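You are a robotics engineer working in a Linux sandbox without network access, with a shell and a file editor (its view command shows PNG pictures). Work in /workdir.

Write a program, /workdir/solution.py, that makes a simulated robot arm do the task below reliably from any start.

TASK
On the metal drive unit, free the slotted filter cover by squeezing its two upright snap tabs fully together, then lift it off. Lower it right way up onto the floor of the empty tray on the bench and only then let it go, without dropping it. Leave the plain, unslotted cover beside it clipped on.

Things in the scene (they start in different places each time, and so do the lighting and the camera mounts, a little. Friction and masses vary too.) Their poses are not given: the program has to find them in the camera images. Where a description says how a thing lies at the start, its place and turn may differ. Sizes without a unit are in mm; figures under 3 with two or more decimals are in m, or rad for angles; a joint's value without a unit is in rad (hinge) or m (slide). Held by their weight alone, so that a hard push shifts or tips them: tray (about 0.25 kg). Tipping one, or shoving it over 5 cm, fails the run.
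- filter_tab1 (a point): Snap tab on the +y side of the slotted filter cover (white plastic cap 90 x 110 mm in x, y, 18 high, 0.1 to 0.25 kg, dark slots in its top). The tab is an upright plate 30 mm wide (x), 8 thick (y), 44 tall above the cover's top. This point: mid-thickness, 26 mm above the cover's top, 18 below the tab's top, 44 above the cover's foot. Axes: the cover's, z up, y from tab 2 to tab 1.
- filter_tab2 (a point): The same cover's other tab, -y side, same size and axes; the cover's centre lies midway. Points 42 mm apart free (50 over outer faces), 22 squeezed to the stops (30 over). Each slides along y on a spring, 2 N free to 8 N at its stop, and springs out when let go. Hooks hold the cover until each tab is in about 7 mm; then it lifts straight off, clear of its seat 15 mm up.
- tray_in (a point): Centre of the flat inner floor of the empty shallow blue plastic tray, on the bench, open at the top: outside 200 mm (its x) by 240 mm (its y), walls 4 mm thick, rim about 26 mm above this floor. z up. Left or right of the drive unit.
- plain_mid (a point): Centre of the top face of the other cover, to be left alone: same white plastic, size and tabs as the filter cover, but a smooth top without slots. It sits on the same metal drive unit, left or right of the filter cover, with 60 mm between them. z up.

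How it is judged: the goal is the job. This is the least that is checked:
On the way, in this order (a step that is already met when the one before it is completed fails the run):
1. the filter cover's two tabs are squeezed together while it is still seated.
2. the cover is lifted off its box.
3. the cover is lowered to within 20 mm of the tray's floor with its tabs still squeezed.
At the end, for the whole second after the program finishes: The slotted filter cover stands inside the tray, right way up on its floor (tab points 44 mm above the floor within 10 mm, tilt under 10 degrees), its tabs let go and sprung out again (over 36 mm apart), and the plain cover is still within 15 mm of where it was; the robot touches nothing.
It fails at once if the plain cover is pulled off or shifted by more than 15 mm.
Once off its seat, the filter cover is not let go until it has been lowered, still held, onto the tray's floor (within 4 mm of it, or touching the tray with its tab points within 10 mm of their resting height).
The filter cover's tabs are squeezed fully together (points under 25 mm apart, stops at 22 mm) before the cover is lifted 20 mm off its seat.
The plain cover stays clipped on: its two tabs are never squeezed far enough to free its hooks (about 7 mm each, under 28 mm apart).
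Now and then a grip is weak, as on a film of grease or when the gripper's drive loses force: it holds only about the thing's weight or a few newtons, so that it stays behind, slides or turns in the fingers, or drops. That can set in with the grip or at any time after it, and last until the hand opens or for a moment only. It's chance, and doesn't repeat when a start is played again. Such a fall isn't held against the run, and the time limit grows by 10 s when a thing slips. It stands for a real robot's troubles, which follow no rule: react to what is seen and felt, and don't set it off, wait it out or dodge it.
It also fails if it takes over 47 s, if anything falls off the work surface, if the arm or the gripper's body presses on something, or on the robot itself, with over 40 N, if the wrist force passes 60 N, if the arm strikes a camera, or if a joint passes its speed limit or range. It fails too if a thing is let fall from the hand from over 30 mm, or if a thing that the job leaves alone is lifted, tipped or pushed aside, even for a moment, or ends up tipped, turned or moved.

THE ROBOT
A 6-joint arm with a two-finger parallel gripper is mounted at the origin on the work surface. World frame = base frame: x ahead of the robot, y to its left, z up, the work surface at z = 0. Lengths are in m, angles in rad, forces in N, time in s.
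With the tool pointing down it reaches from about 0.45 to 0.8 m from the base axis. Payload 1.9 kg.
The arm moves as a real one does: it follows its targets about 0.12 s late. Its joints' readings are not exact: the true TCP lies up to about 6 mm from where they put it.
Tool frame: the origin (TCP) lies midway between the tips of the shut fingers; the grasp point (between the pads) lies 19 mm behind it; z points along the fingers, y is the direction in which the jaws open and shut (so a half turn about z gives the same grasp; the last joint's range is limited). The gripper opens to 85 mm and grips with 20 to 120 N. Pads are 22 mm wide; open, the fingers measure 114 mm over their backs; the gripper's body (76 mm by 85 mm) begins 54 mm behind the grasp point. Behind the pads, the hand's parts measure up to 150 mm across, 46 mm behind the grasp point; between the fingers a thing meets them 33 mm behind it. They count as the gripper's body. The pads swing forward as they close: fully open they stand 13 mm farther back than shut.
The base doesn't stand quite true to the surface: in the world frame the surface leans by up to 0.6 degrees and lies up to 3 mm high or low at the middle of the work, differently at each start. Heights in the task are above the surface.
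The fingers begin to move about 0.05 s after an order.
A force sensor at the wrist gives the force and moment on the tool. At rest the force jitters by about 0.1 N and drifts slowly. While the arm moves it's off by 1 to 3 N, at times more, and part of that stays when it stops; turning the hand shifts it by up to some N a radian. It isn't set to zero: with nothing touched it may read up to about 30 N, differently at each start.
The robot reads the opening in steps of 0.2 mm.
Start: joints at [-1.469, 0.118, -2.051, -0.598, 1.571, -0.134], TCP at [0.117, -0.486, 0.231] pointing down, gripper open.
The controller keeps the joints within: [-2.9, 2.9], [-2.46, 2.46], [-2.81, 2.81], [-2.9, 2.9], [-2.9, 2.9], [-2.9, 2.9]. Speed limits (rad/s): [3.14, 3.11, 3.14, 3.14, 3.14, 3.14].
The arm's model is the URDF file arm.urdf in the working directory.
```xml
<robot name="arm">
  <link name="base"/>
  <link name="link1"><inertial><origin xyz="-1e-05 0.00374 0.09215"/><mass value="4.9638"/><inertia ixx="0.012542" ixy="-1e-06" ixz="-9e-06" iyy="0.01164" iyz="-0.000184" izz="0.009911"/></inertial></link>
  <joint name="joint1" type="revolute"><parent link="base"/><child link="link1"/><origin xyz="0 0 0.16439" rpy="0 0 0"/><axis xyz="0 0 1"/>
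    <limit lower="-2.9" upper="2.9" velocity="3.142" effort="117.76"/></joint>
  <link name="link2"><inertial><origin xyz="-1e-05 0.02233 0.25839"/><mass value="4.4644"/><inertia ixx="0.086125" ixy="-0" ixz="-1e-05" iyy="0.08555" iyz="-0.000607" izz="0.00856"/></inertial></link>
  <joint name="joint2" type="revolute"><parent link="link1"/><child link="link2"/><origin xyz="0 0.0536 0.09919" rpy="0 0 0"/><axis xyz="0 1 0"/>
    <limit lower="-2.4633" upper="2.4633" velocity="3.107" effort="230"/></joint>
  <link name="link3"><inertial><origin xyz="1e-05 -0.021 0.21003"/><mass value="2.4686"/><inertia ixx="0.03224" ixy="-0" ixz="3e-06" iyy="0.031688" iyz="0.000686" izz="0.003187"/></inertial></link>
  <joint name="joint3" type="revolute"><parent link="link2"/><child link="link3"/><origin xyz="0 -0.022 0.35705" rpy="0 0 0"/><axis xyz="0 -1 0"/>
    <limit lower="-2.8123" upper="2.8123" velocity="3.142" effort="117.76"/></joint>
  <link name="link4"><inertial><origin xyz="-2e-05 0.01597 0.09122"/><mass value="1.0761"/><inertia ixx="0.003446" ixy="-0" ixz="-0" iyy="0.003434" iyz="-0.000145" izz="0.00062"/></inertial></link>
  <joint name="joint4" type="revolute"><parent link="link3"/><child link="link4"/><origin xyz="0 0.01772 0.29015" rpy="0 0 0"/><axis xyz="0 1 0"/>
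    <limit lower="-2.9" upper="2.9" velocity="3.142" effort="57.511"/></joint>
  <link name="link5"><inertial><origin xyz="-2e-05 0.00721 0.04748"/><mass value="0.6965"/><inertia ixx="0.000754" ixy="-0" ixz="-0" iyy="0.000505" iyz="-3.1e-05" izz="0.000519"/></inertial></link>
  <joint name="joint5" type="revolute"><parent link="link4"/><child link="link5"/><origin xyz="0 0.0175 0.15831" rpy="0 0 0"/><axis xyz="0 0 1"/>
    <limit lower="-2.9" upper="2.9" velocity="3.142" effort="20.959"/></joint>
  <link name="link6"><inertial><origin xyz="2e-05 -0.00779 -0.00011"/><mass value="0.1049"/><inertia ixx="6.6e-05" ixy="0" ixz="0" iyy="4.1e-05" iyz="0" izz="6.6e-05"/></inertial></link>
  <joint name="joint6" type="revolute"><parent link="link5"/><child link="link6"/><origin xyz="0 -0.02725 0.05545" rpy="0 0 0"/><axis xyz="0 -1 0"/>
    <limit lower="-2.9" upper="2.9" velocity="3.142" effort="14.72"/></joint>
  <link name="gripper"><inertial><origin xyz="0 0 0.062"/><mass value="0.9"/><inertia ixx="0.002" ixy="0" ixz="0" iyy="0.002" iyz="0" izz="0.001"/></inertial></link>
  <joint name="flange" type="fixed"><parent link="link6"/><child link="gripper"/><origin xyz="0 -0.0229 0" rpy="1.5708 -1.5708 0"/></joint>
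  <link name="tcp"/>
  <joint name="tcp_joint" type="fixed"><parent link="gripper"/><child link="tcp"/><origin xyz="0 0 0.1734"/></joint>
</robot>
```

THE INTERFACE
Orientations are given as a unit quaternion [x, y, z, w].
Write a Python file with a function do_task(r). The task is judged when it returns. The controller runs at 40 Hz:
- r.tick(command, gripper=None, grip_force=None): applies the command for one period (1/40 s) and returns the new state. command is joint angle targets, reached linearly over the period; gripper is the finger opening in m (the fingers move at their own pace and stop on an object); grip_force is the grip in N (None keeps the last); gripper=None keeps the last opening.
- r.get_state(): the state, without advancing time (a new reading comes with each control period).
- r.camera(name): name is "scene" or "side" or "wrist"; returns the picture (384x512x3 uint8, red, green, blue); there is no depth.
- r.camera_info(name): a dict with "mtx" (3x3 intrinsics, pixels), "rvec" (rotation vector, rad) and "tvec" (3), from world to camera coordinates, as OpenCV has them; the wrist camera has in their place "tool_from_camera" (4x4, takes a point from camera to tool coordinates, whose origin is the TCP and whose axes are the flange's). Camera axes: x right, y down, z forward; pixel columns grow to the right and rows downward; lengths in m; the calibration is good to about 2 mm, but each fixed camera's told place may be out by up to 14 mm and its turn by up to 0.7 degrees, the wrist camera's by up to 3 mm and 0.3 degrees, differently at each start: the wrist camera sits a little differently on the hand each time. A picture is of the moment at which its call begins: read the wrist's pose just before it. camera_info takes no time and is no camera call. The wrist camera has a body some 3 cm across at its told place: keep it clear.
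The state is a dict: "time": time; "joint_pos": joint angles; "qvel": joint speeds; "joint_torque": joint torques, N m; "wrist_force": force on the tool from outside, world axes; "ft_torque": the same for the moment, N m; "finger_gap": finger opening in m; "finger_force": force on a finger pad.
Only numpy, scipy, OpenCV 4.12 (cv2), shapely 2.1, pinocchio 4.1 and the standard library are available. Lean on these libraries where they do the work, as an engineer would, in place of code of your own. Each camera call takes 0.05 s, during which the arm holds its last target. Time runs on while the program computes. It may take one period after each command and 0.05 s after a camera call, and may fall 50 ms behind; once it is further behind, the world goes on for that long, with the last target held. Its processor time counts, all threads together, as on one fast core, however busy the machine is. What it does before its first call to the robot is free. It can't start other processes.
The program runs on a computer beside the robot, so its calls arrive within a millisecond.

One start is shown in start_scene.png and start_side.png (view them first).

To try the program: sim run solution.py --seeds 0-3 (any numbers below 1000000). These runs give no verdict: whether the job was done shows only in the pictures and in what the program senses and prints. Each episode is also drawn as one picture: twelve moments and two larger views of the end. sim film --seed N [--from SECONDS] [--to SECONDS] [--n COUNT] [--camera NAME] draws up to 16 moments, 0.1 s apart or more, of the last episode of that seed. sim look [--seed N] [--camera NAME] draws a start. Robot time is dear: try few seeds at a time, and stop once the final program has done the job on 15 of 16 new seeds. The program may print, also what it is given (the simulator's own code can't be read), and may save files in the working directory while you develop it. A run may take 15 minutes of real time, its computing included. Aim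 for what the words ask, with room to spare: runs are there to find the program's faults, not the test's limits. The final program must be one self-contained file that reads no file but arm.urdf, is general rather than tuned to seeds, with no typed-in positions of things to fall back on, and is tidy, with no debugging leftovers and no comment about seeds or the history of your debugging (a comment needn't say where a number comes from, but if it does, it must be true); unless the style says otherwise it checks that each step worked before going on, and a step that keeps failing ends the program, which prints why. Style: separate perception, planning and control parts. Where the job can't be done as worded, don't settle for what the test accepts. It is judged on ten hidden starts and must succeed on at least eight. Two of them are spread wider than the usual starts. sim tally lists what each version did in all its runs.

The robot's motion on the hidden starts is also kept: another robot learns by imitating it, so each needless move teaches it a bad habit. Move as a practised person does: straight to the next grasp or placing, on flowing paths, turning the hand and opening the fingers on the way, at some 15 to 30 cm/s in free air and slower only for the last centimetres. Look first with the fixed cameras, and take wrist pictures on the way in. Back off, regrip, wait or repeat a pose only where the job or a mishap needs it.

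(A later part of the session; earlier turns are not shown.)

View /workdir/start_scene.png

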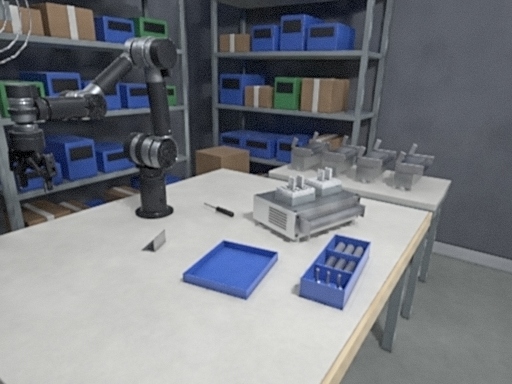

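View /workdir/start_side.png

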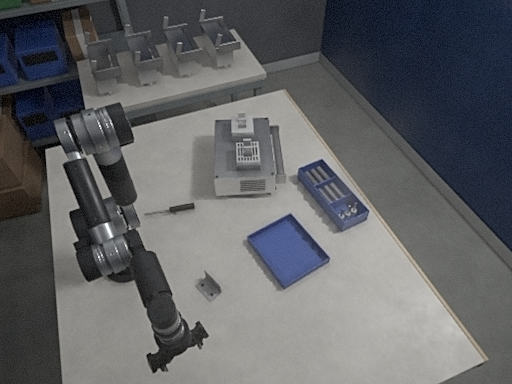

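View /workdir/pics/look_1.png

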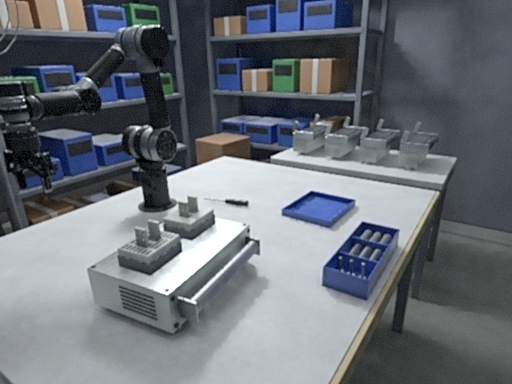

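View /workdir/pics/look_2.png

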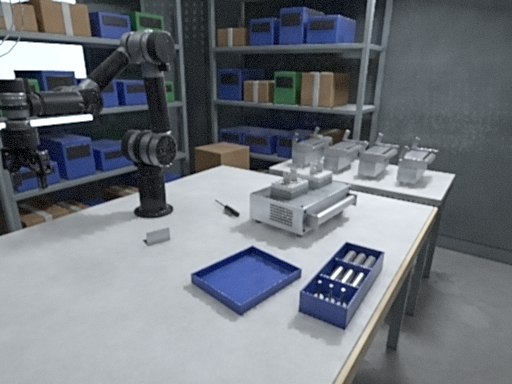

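```bash
cd /workdir; mkdir -p data; cat > cap.py <<'E'
import numpy as np, pickle, time, os
def do_task(r):
    d={'state':r.get_state()}
    for c in ('scene','side','wrist'):
        d[c]=r.camera(c); d[c+'_info']=r.camera_info(c)
    print(d['state']); 
    for c in ('scene','side','wrist'): print(c,d[c+'_info'])
    pickle.dump(d,open('/workdir/data/cap_%d.pkl'%time.time_ns(),'wb'))
E
time sim run cap.py --seeds 1-2; ls data pics
```

```bash
cd /workdir; for s in 1 2 3 4 5 6 7 8 9 10 11 12; do sim look --seed $s --camera side; done; ls pics
```

```text
seed 1: ran (1.45 s)
  peaks (forces smoothed over 0.04 s; joint_speed as a share of its limit): {'wrist_N': 0.02, 'joint_speed': 0.0}
  printed:
    {'time': 0.0, 'joint_pos': array([-1.46900601,  0.11820305, -2.051389  , -0.59756083,  1.57079904,
           -0.13399921]), 'qvel': array([-0.00052149,  0.00081991, -0.00388552, -0.00032822,  0.00407669,
            0.00340328]), 'joint_torque': array([  0.18670296, -18.45503527,  15.22560836,  -4.4236811 ,
             0.03380636,   0.02937969]), 'wrist_force': array([ 1.30763285, -8.07644607, -3.6971976 ]), 'ft_torque': array([ 0.02696709, -0.00609412,  0.03114391]), 'finger_force': 0.0, 'finger_gap': 0.08537700000000001}
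    scene {'mtx': array([[352.96574156,   0.        , 258.67788797],
           [  0.        , 352.96574156, 199.91648649],
           [  0.        ,   0.        ,   1.        ]]), 'rvec': array([ 1.89073625,  0.55822066, -0.41014843]), 'tvec': array([-0.42595868,  0.01651283,  1.47969646])}
    side {'mtx': array([[390.80253453,   0.        , 255.87061911],
           [  0.        , 390.80253453, 196.13602213],
           [  0.        ,   0.        ,   1.        ]]), 'rvec': array([ 2.40972888, -0.42038406,  0.13231282]), 'tvec': array([-0.44268403,  0.22928107,  1.41102361])}
    wrist {'mtx': array([[425.0915735 ,   0.        , 255.10484514],
           [  0.        , 425.0915735 , 191.34817607],
           [  0.        ,   0.        ,   1.        ]]), 'tool_from_camera': array([[-4.13302248e-04, -9.54623798e-01, -2.97814093e-01,
             7.58986179e-02],
           [ 9.99999877e-01, -4.76138393e-04,  1.38444904e-04,
            -2.08997216e-02],
           [-2.73963524e-04, -2.97814000e-01,  9.54623877e-01,
            -1.42325968e-01],
           [ 0.00000000e+00,  0.00000000e+00,  0.00000000e+00,
             1.00000000e+00]])}
seed 2: ran (1.45 s)
  peaks (forces smoothed over 0.04 s; joint_speed as a share of its limit): {'wrist_N': 0.02, 'joint_speed': 0.0}
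  printed:
    {'time': 0.0, 'joint_pos': array([-1.4689945 ,  0.11819942, -2.05138225, -0.59755919,  1.57079998,
           -0.13399775]), 'qvel': array([-0.0011728 , -0.0016035 ,  0.00289901,  0.00155996,  0.00232432,
           -0.00279136]), 'joint_torque': array([-5.29855561e-02, -1.83462300e+01,  1.84845510e+01, -4.43478241e+00,
           -7.92320192e-03, -2.28055414e-02]), 'wrist_force': array([ -0.327335  ,  -3.14724509, -12.28938825]), 'ft_torque': array([ 0.05078681, -0.18807949,  0.04763386]), 'finger_force': 0.0, 'finger_gap': 0.08537700000000001}
    scene {'mtx': array([[352.96574156,   0.        , 258.67788797],
           [  0.        , 352.96574156, 199.91648649],
           [  0.        ,   0.        ,   1.        ]]), 'rvec': array([ 1.84052318,  0.57674875, -0.37562716]), 'tvec': array([-0.43306246,  0.05326954,  1.45308463])}
    side {'mtx': array([[390.80253453,   0.        , 255.87061911],
           [  0.        , 390.80253453, 196.13602213],
           [  0.        ,   0.        ,   1.        ]]), 'rvec': array([ 2.38844188, -0.40247545,  0.18081103]), 'tvec': array([-0.46164876,  0.25599465,  1.39267118])}
    wrist {'mtx': array([[425.0915735 ,   0.        , 255.10484514],
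           [  0.        , 425.0915735 , 191.34817607],
           [  0.        ,   0.        ,   1.        ]]), 'tool_from_camera': array([[-4.13302248e-04, -9.54623798e-01, -2.97814093e-01,
             7.59009697e-02],
           [ 9.99999877e-01, -4.76138393e-04,  1.38444904e-04,
            -2.09003164e-02],
           [-2.73963524e-04, -2.97814000e-01,  9.54623877e-01,
            -1.42323266e-01],
           [ 0.00000000e+00,  0.00000000e+00,  0.00000000e+00,
             1.00000000e+00]])}
2 run
data:
cap_1799216301192471090.pkl
cap_1799216301272354826.pkl

pics:
look_1.png
look_2.png
look_3.png
look_4.png
look_5.png
look_6.png

real	0m4.468s
user	0m0.030s
sys	0m0.007s
```

```text
picture: /workdir/pics/look_7.png
picture: /workdir/pics/look_8.png
picture: /workdir/pics/look_9.png
picture: /workdir/pics/look_10.png
picture: /workdir/pics/look_11.png
picture: /workdir/pics/look_12.png
picture: /workdir/pics/look_13.png
picture: /workdir/pics/look_14.png
picture: /workdir/pics/look_15.png
picture: /workdir/pics/look_16.png
picture: /workdir/pics/look_17.png
picture: /workdir/pics/look_18.png
look_1.png
look_10.png
look_11.png
look_12.png
look_13.png
look_14.png
look_15.png
look_16.png
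look_17.png
look_18.png
look_2.png
look_3.png
look_4.png
look_5.png
look_6.png
look_7.png
look_8.png
look_9.png
```

```bash
cd /workdir; cat > mont.py <<'E'
import cv2,numpy as np
def mont(ims,cols,out):
    ims=list(ims)
    while len(ims)%cols: ims.append(np.zeros_like(ims[0]))
    cv2.imwrite(out,np.vstack([np.hstack(ims[i:i+cols]) for i in range(0,len(ims),cols)]))
E
python3 -c "
from mont import *
mont([cv2.imread('pics/look_%d.png'%i) for i in range(7,19)],4,'m.png')"
```

View /workdir/m.png

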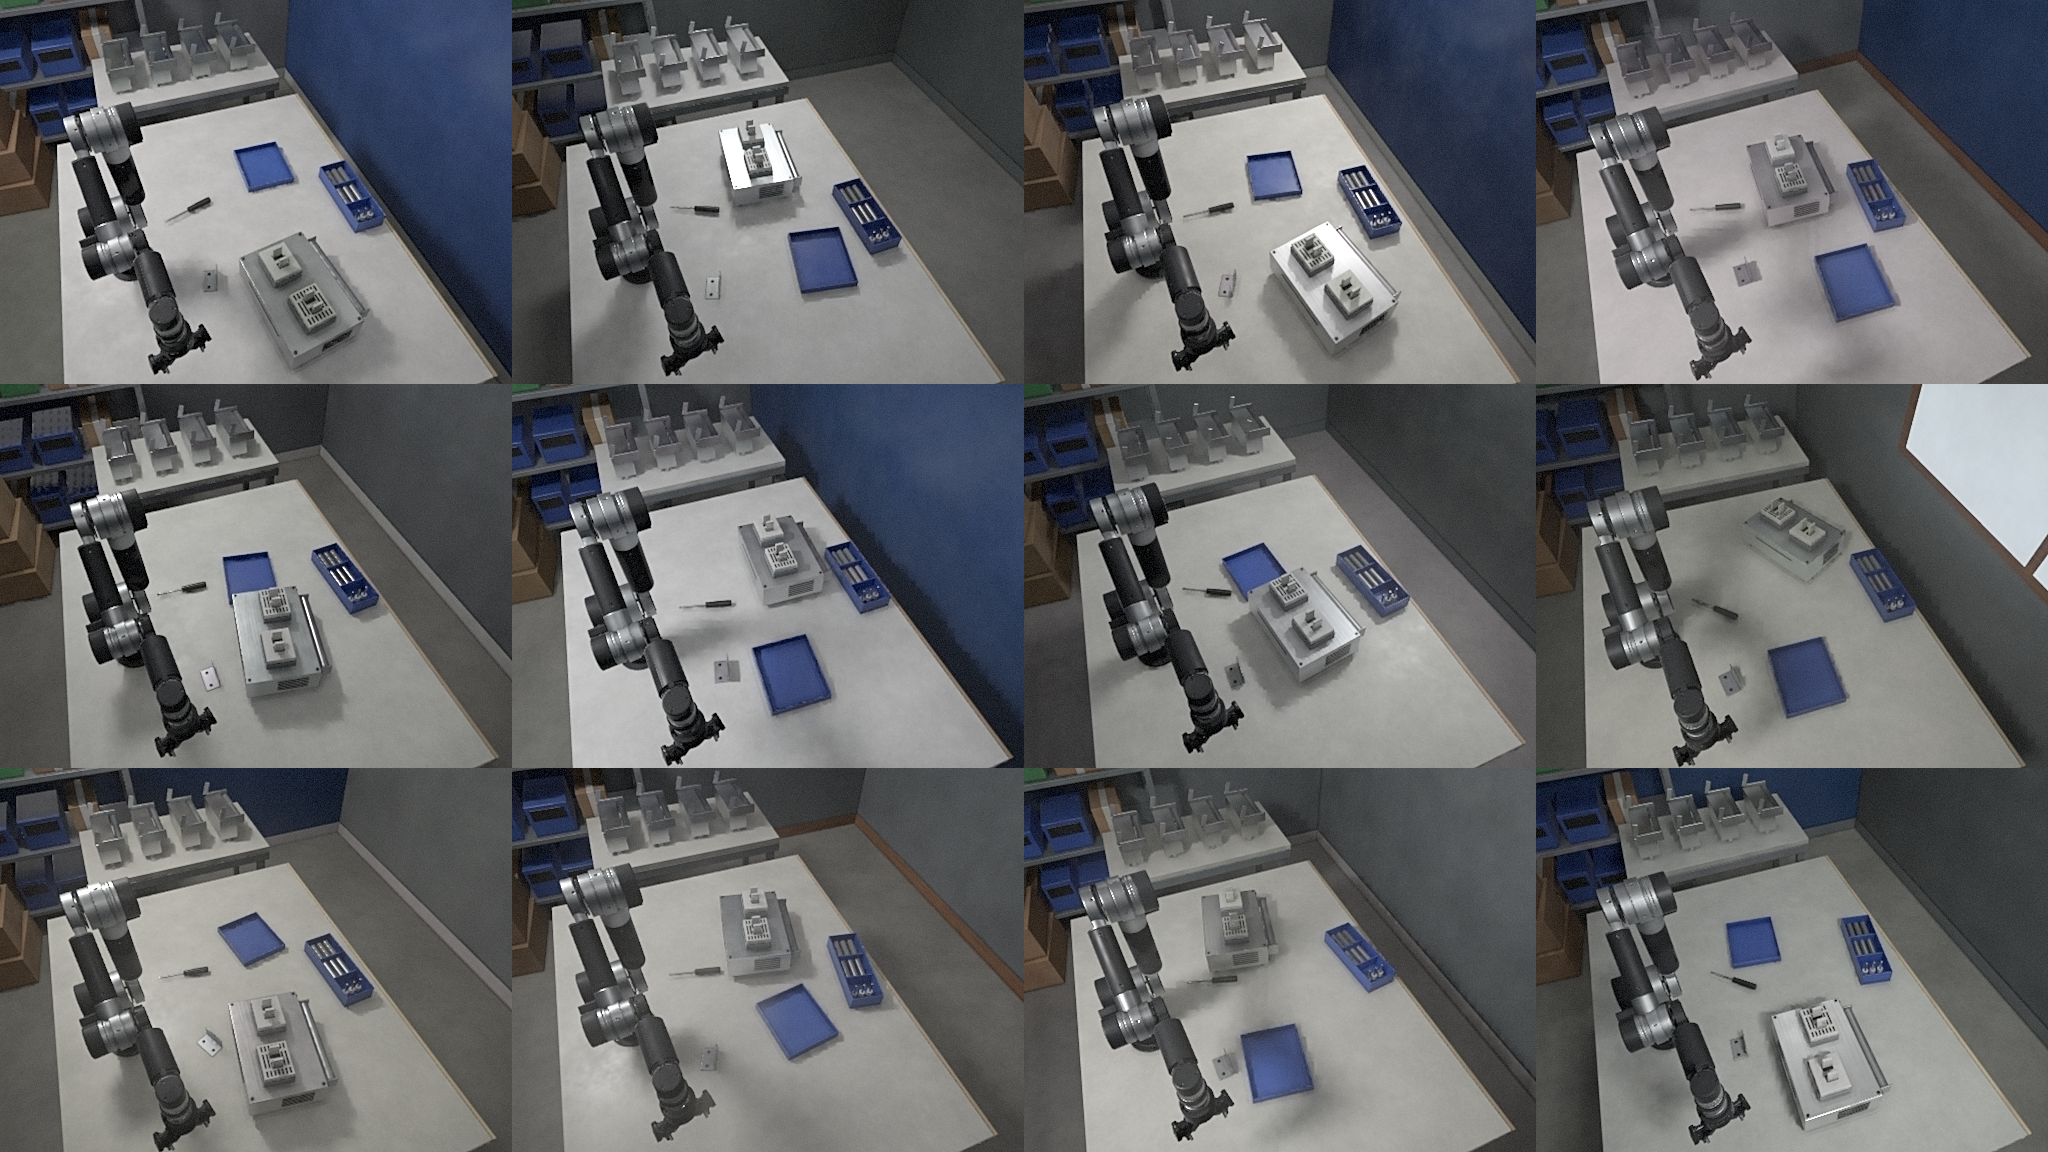

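```bash
cd /workdir; sed -i '/print/d' cap.py; sim run cap.py --seeds 3-30 | grep -c ran; i=1; for f in $(ls data/cap_*|sort); do mv $f data/s$i.pkl; i=$((i+1)); done
python3 -c "
from mont import *
import pickle
ims=[]
for s in (1,2,3,8):
    d=pickle.load(open(f'data/s{s}.pkl','rb'))
    ims+=[cv2.resize(d['side'][80:384,180:440,::-1],None,fx=3,fy=3,interpolation=cv2.INTER_CUBIC)]
mont(ims,2,'m.png')
ims=[]
for s in range(1,13):
    d=pickle.load(open(f'data/s{s}.pkl','rb'))
    ims+=[d['scene'][...,::-1]]
mont(ims,4,'m2.png')
cv2.imwrite('w.png',d['wrist'][...,::-1])
"
```

View /workdir/m.png

View /workdir/m2.png

View /workdir/w.png

```text
28
```

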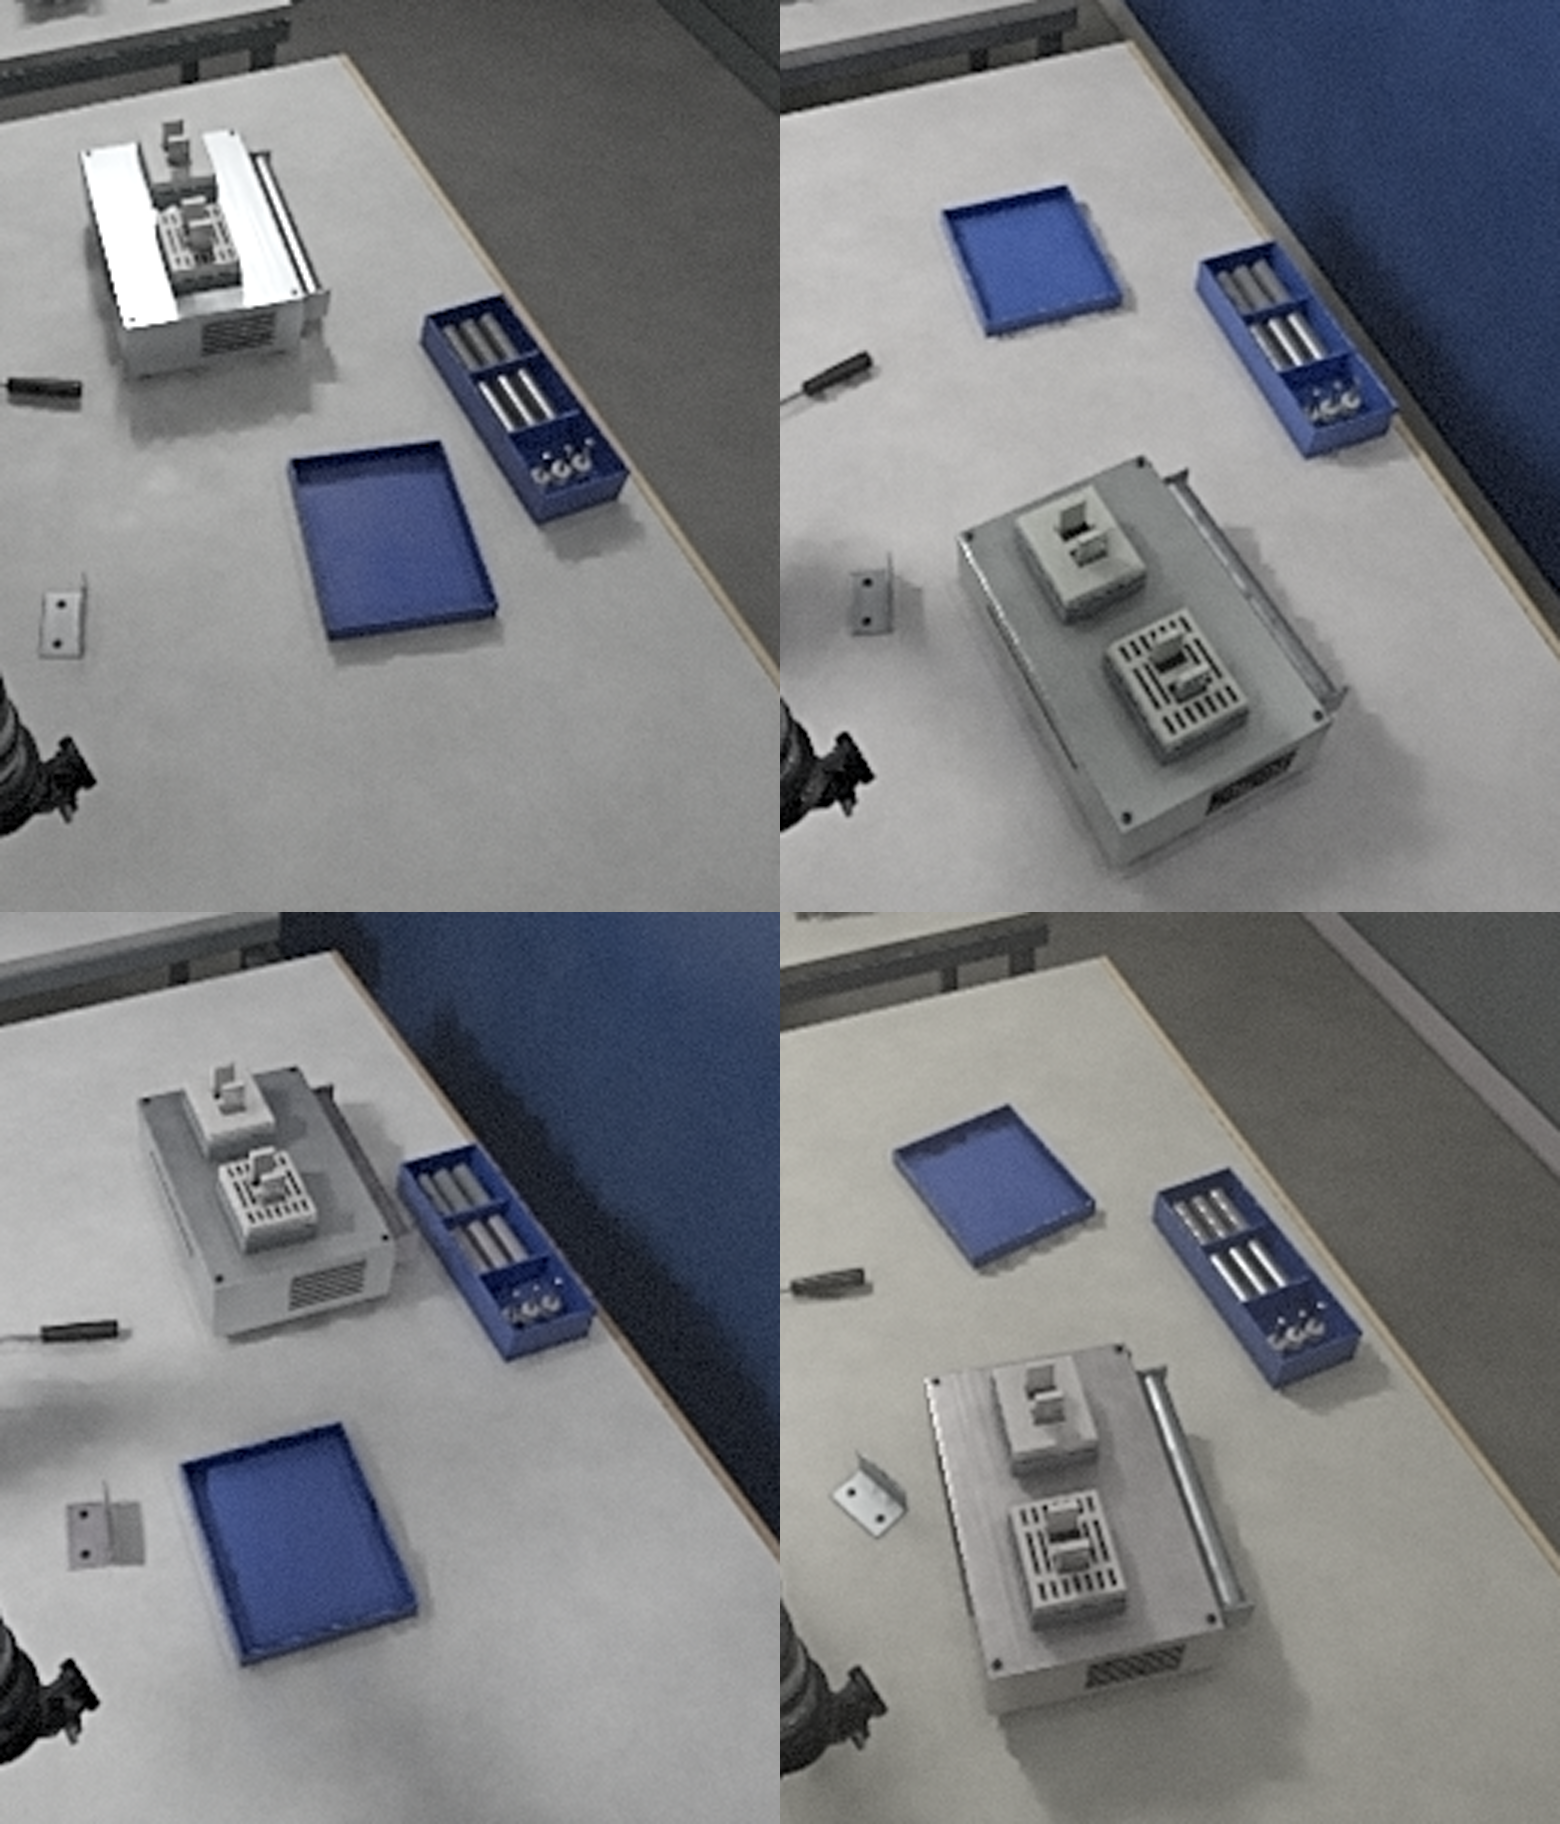

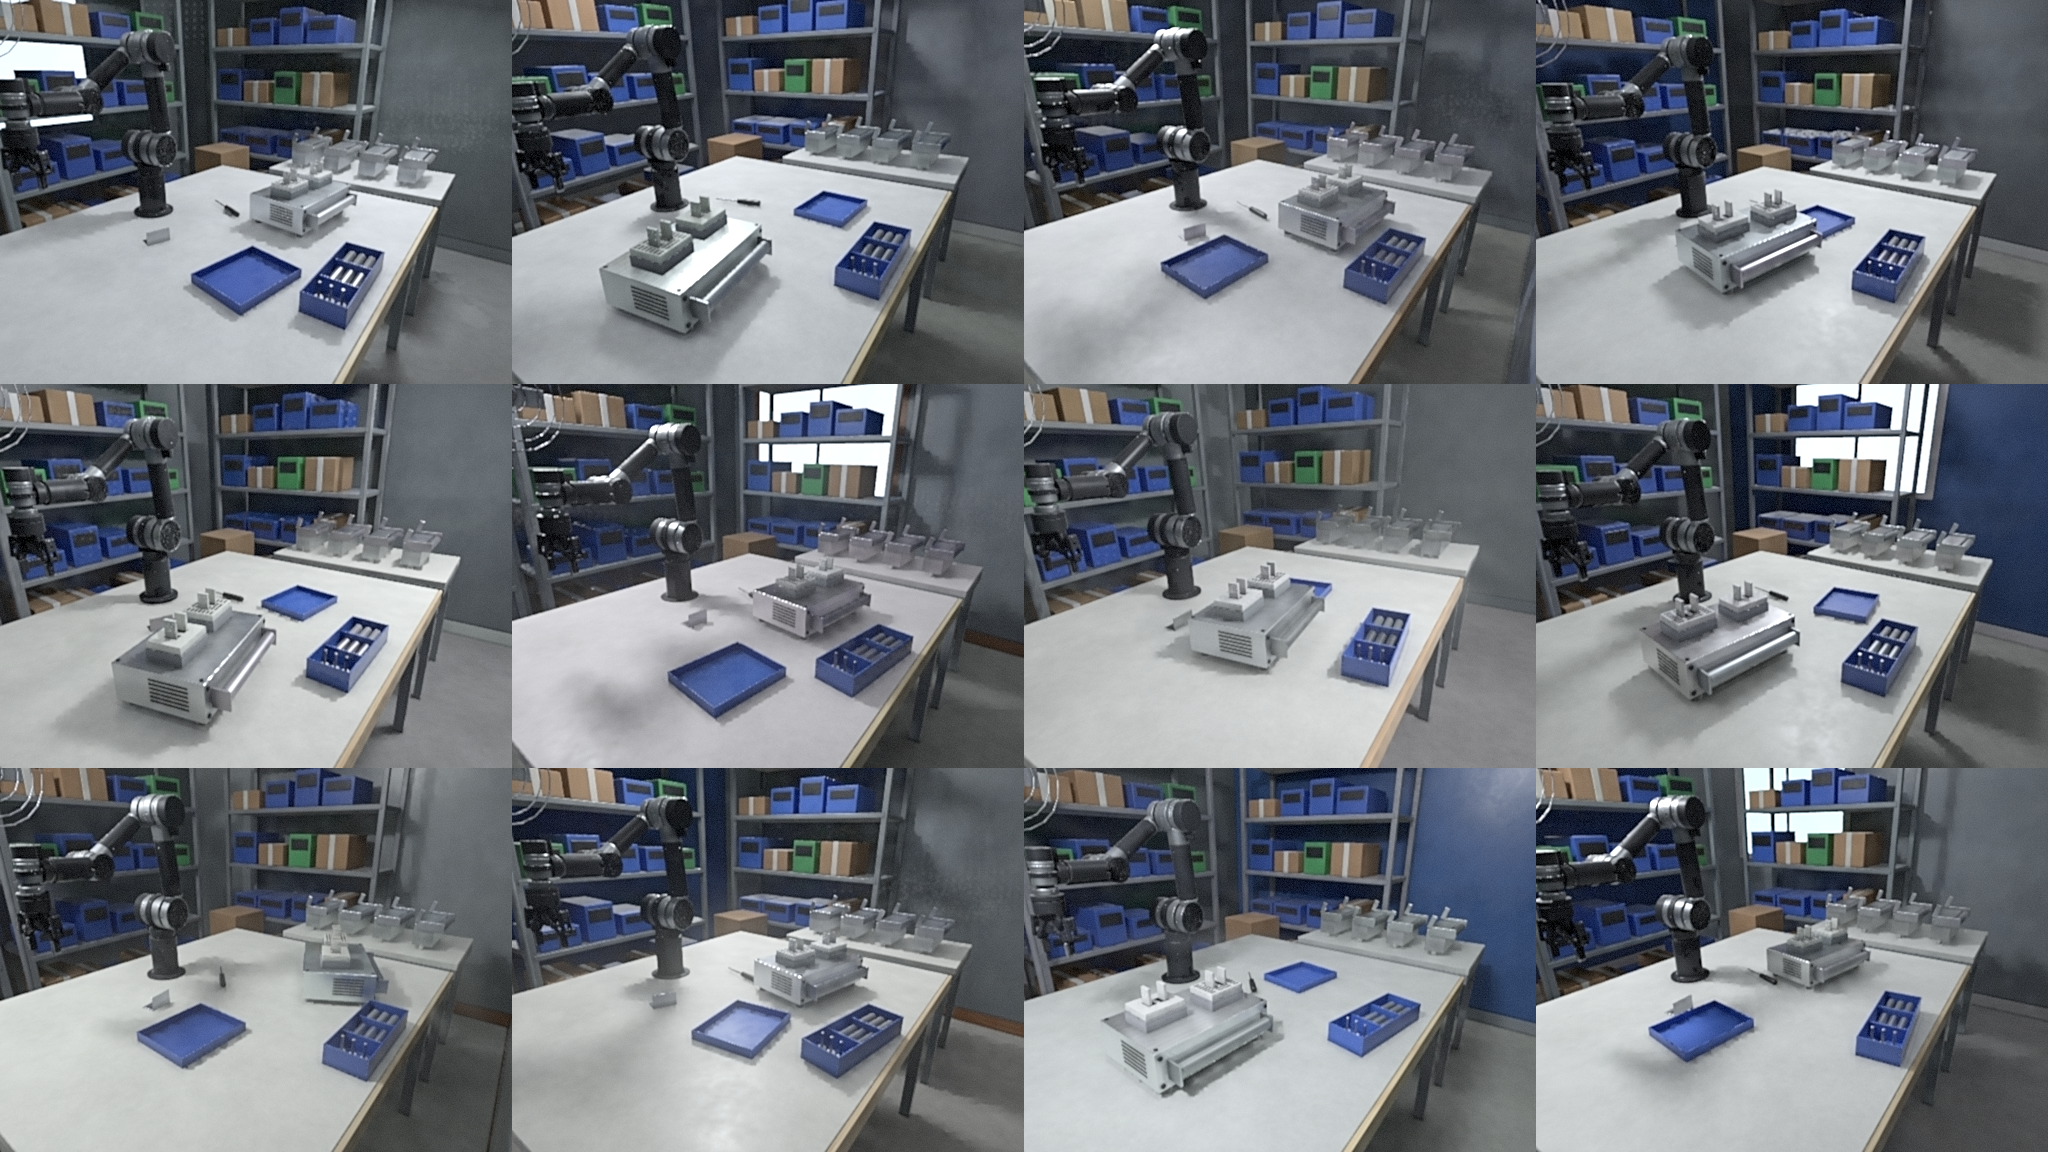

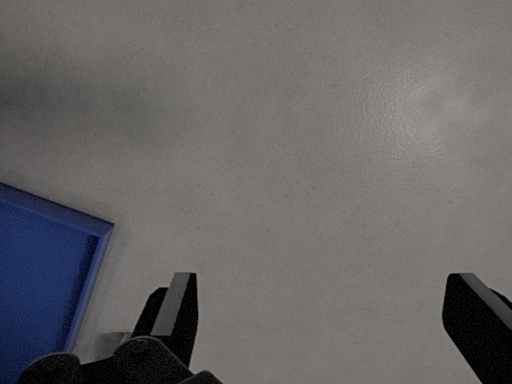

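```bash
cd /workdir; cat > k.py <<'E'
import pinocchio as pin, numpy as np, pickle, cv2
np.set_printoptions(precision=4,suppress=True,linewidth=150)
m=pin.buildModelFromUrdf('/workdir/arm.urdf'); D=m.createData(); F=m.getFrameId('tcp')
def fk(q):
    pin.framesForwardKinematics(m,D,np.array(q,float)); return D.oMf[F].homogeneous.copy()
def ik(T,q):
    q=np.array(q,float)
    for i in range(50):
        c=fk(q); e=np.r_[T[:3,3]-c[:3,3],pin.log3(T[:3,:3]@c[:3,:3].T)]
        if abs(e).max()<1e-6:break
        J=pin.computeFrameJacobian(m,D,q,F,pin.LOCAL_WORLD_ALIGNED)
        dq=np.linalg.solve(J.T@J+1e-5*np.eye(6),J.T@e); q+=dq*min(1,0.3/abs(dq).max())
    return q
def down(p,yaw):
    c,s=np.cos(yaw),np.sin(yaw); T=np.eye(4); T[:3,:3]=[[c,s,0],[s,-c,0],[0,0,-1]]; T[:3,3]=p; return T
def P(i): return i['mtx']@np.c_[cv2.Rodrigues(i['rvec'])[0],i['tvec']]
E
python3 -c "
from k import *
q0=[-1.469, 0.118, -2.051, -0.598, 1.571, -0.134]
T=fk(q0);print(T); y0=np.arctan2(T[1,0],T[0,0]);print(y0)
for p in ([.55,-.3,.2],[.55,.3,.2],[.8,0,.2],[.45,0,.05],[.4,0,.15],[.85,0,.15],[.9,0,.15]):
  for yaw in (0,-np.pi):
    q=q0
    for s in np.linspace(0,1,20): q=ik(down(T[:3,3]*(1-s)+s*np.array(p),y0+(yaw-y0)*s),q)
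    print(p,yaw,q,fk(q)[:3,3])
d=pickle.load(open('data/s2.pkl','rb'))
for c in ('scene','side'):
    i=d[c+'_info'];print(-cv2.Rodrigues(i['rvec'])[0].T@i['tvec'])
X=cv2.triangulatePoints(P(d['scene_info']),P(d['side_info']),np.array([[149.],[247.]]),np.array([[180+(1178-780)/3],[80+672/3]]));print(X[:3,0]/X[3])
from mont import *
ims=[]
for s in range(1,31):
    d=pickle.load(open(f'data/s{s}.pkl','rb'))
    A=np.array([[0,-.003,1.0],[-.003,0,.65],[0,0,.135],[0,0,1]])
    ims.append(cv2.warpPerspective(d['side'][...,::-1],P(d['side_info'])@A[[0,1,2,3]],(433,250),flags=cv2.WARP_INVERSE_MAP|cv2.INTER_CUBIC))
mont(ims,5,'m.png')
"
```

View /workdir/m.png

```text
[[ 0.2336 -0.9723  0.0002  0.1169]
 [-0.9723 -0.2336  0.0002 -0.4862]
 [-0.0002 -0.0002 -1.      0.2312]
 [ 0.      0.      0.      1.    ]]
-1.3350036739454805
[0.55, -0.3, 0.2] 0 [-0.6062  0.4803 -1.661  -0.5705  1.5708 -0.6062] [ 0.55 -0.3   0.2 ]
[0.55, -0.3, 0.2] -3.141592653589793 [-0.6062  0.4803 -1.661  -0.5705  1.5708  2.5354] [ 0.55 -0.3   0.2 ]
[0.55, 0.3, 0.2] 0 [ 0.3925  0.4803 -1.661  -0.5705  1.5708  0.3925] [0.55 0.3  0.2 ]
[0.55, 0.3, 0.2] -3.141592653589793 [ 0.3925  0.4803 -1.661  -0.5705  1.5708  3.5341] [0.55 0.3  0.2 ]
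[0.8, 0, 0.2] 0 [-0.0836  0.9774 -0.7305 -0.1372  1.5708 -0.0836] [0.8 0.  0.2]
[0.8, 0, 0.2] -3.141592653589793 [-0.0836  0.9774 -0.7305 -0.1372  1.5708  3.058 ] [0.8 0.  0.2]
[0.45, 0, 0.05] 0 [-0.149   0.5831 -2.4388 -1.4511  1.5708 -0.149 ] [ 0.45 -0.    0.05]
[0.45, 0, 0.05] -3.141592653589793 [-0.149   0.5831 -2.4388 -1.4511  1.5708  2.9925] [ 0.45 -0.    0.05]
[0.4, 0, 0.15] 0 [-0.1678  0.0753 -2.5078 -1.0123  1.5708 -0.1678] [ 0.4  -0.    0.15]
[0.4, 0, 0.15] -3.141592653589793 [-0.1678  0.0753 -2.5078 -1.0123  1.5708  2.9738] [ 0.4  -0.    0.15]
[0.85, 0, 0.15] 0 [-0.0787  1.2972 -0.227   0.0466  1.5708 -0.0787] [0.85 0.   0.15]
[0.85, 0, 0.15] -3.141592653589793 [-0.0787  1.2972 -0.227   0.0466  1.5708  3.0629] [0.85 0.   0.15]
[0.9, 0, 0.15] 0 [-0.0748  1.2841 -0.2827  0.0025  1.5709 -0.0748] [0.8493 0.0034 0.1424]
[0.9, 0, 0.15] -3.141592653589793 [-0.0746  1.4026 -0.0218  0.1455  1.5709  3.0669] [0.8556 0.003  0.1423]
[ 1.1257 -0.894   0.552 ]
[ 0.1907 -0.8453  1.2201]
[ 0.4943 -0.4319  0.1467]
```

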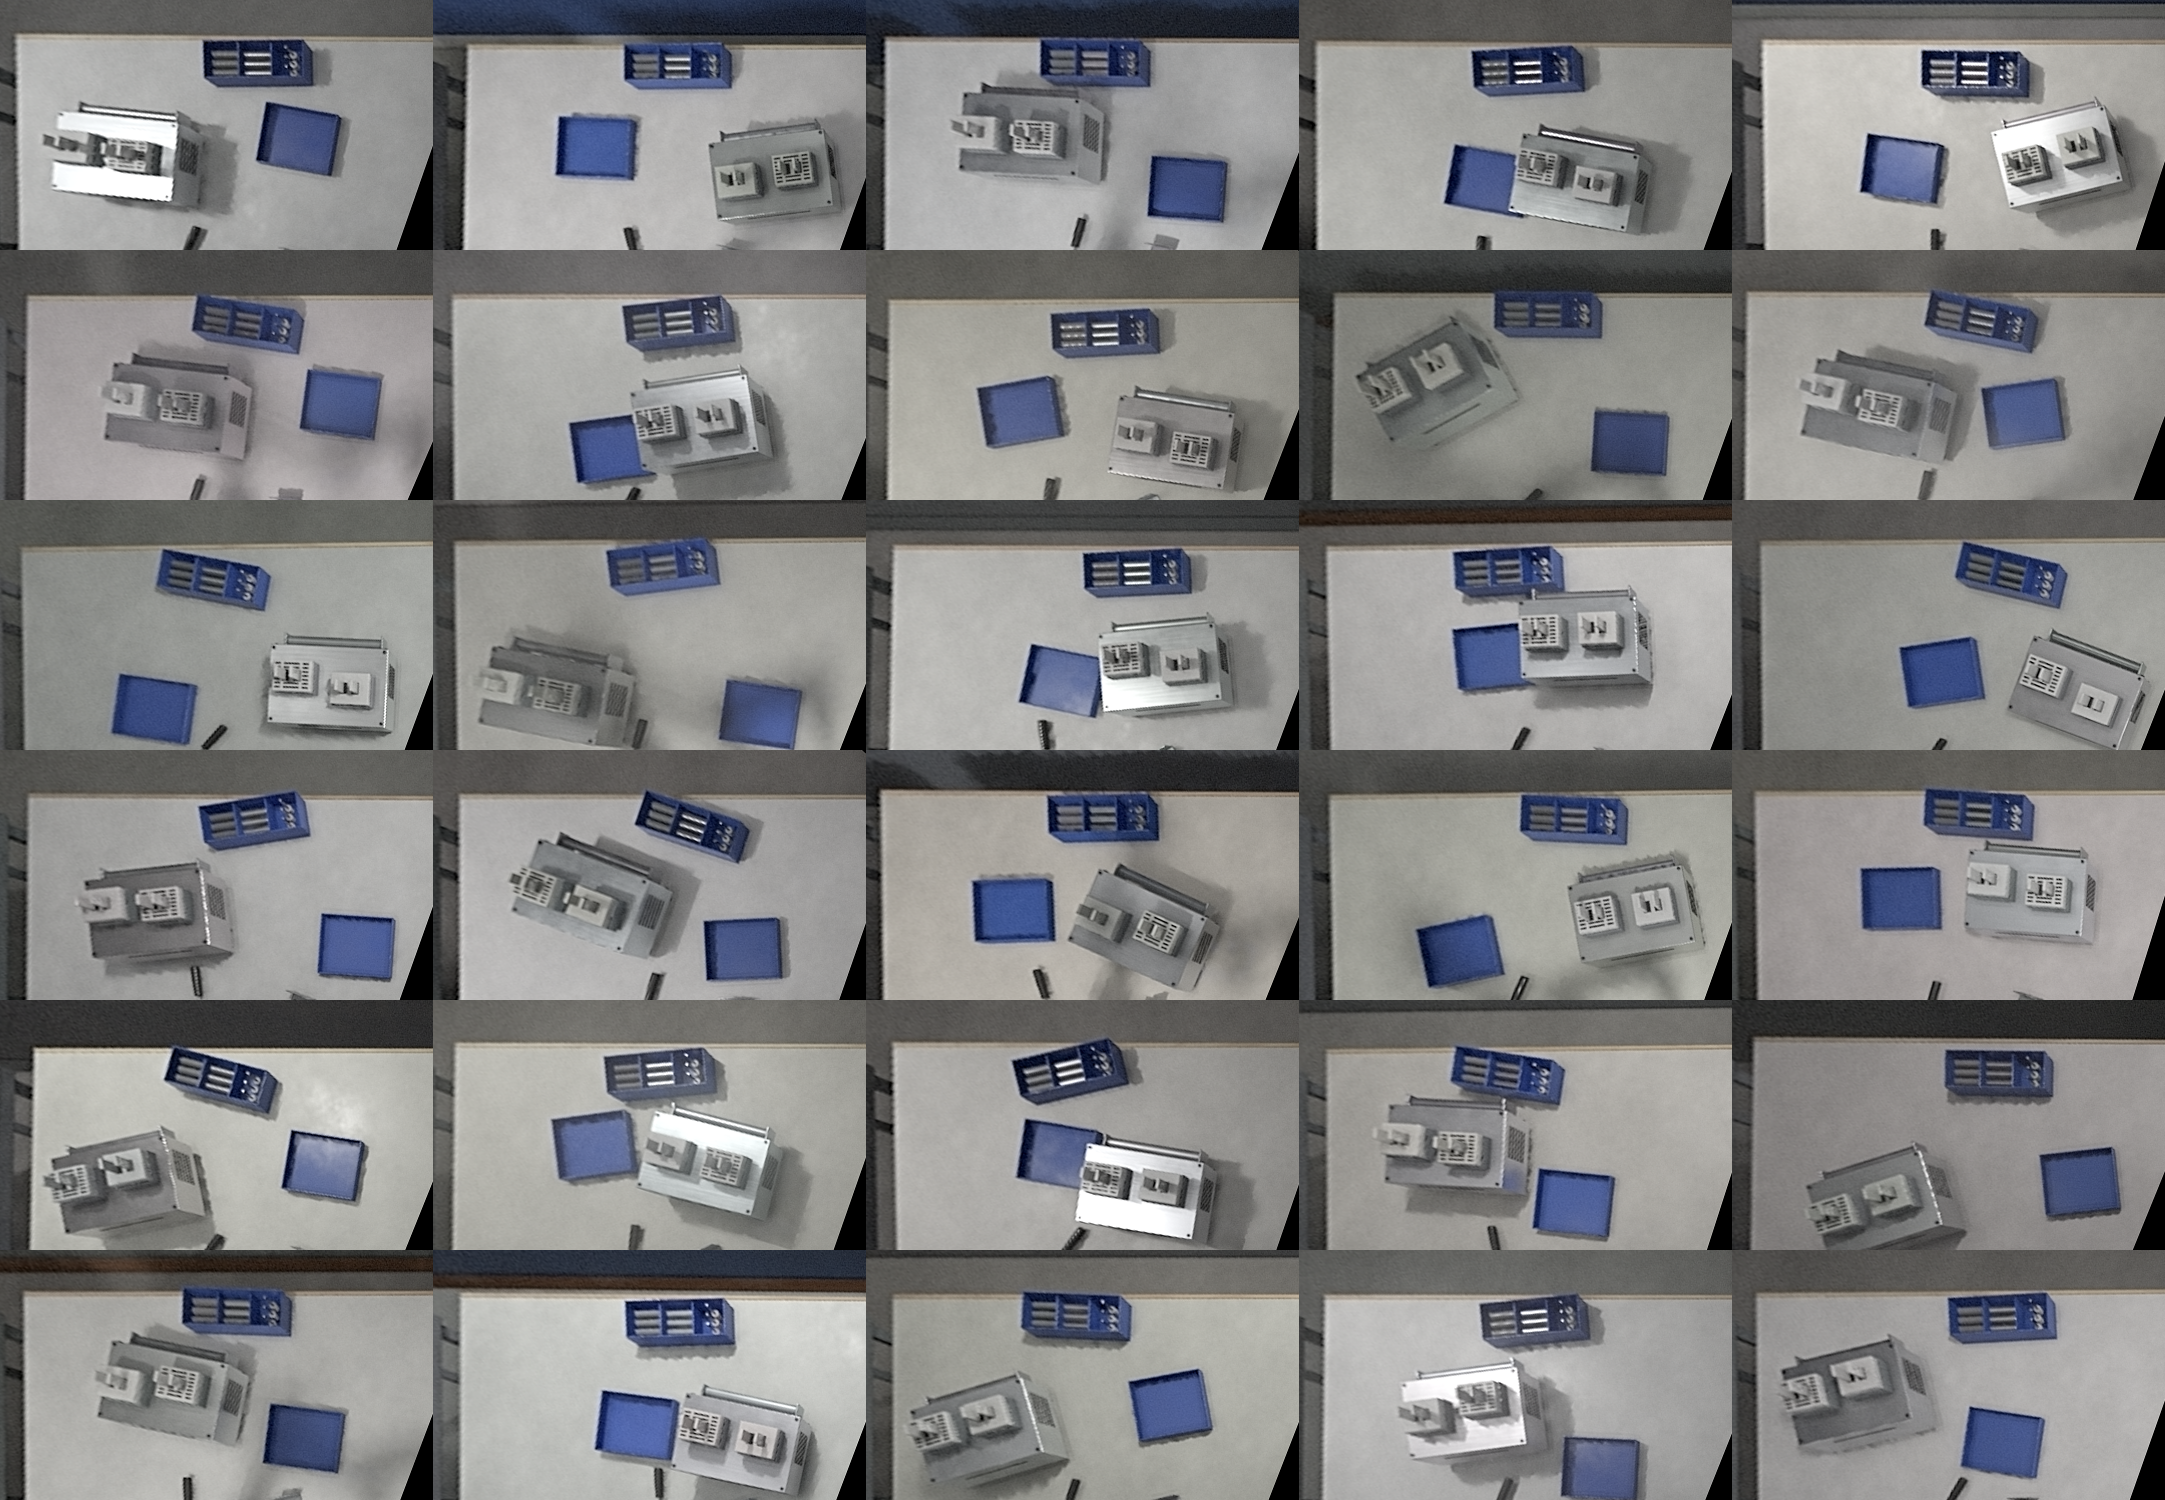

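```bash
cd /workdir; cat k.py > e1.py; cat >> e1.py <<'E'
def do_task(r):
    q=r.get_state()['joint_pos'].copy(); T=fk(q); p=T[:3,3]; y=np.arctan2(T[1,0],T[0,0]); out=[]
    for p1,y1,t in (([.45,-.43,.33],0.14,2),([.494,-.432,.30],0.14,.7),([.494,-.432,.24],0.14,.7),([.46,-.432,.23],0.14,.7),([.494,-.47,.24],0.14,.7),([.494,-.39,.24],0.14,.7),([.55,-.43,.24],0.14,.7),([.55,.1,.25],0,2.2)):
        p1=np.array(p1)
        for s in np.linspace(0,1,int(t*40)):
            s=s*s*(3-2*s); q=ik(down(p+(p1-p)*s,y+(y1-y)*s),q); r.tick(q)
        for i in range(14): r.tick(q)
        p,y=p1,y1
        st=r.get_state(); out.append((fk(st['joint_pos']),r.camera('wrist'),r.camera_info('wrist'))); print(fk(st['joint_pos'])[:3,3]-p1,st['wrist_force'])
    pickle.dump(out,open('/workdir/data/e1.pkl','wb'))
E
sim run e1.py --seeds 1; python3 -c "
from mont import *
import pickle
mont([cv2.resize(o[1][...,::-1],None,fx=1.3,fy=1.3) for o in pickle.load(open('data/e1.pkl','rb'))],3,'m.png')"
```

View /workdir/m.png

```text
seed 1: ran (12.9 s)
  peaks (forces smoothed over 0.04 s; joint_speed as a share of its limit): {'wrist_N': 1.1, 'joint_speed': 0.22}
  printed:
    [-0.0001  0.0002  0.0003] [ 1.4218 -7.6045 -3.7824]
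    [ 0.0001  0.0001 -0.0004] [ 1.2644 -7.2169 -3.6834]
    [ 0.0004 -0.0002  0.0007] [ 1.3606 -7.464  -3.6817]
    [-0.     -0.0001  0.0001] [ 1.3682 -7.548  -3.7906]
    [-0.0009 -0.0006  0.0005] [ 1.6538 -7.3494 -3.6063]
    [-0.0001 -0.0004 -0.0007] [ 1.3423 -7.4628 -3.7971]
    [-0.0002  0.0001  0.001 ] [ 1.3786 -7.4766 -3.6725]
    [-0.0001 -0.0001  0.    ] [ 1.6831 -7.643  -3.5626]
seed 1 drawn, picture: /workdir/pics/film_31_1.png
1 run
```

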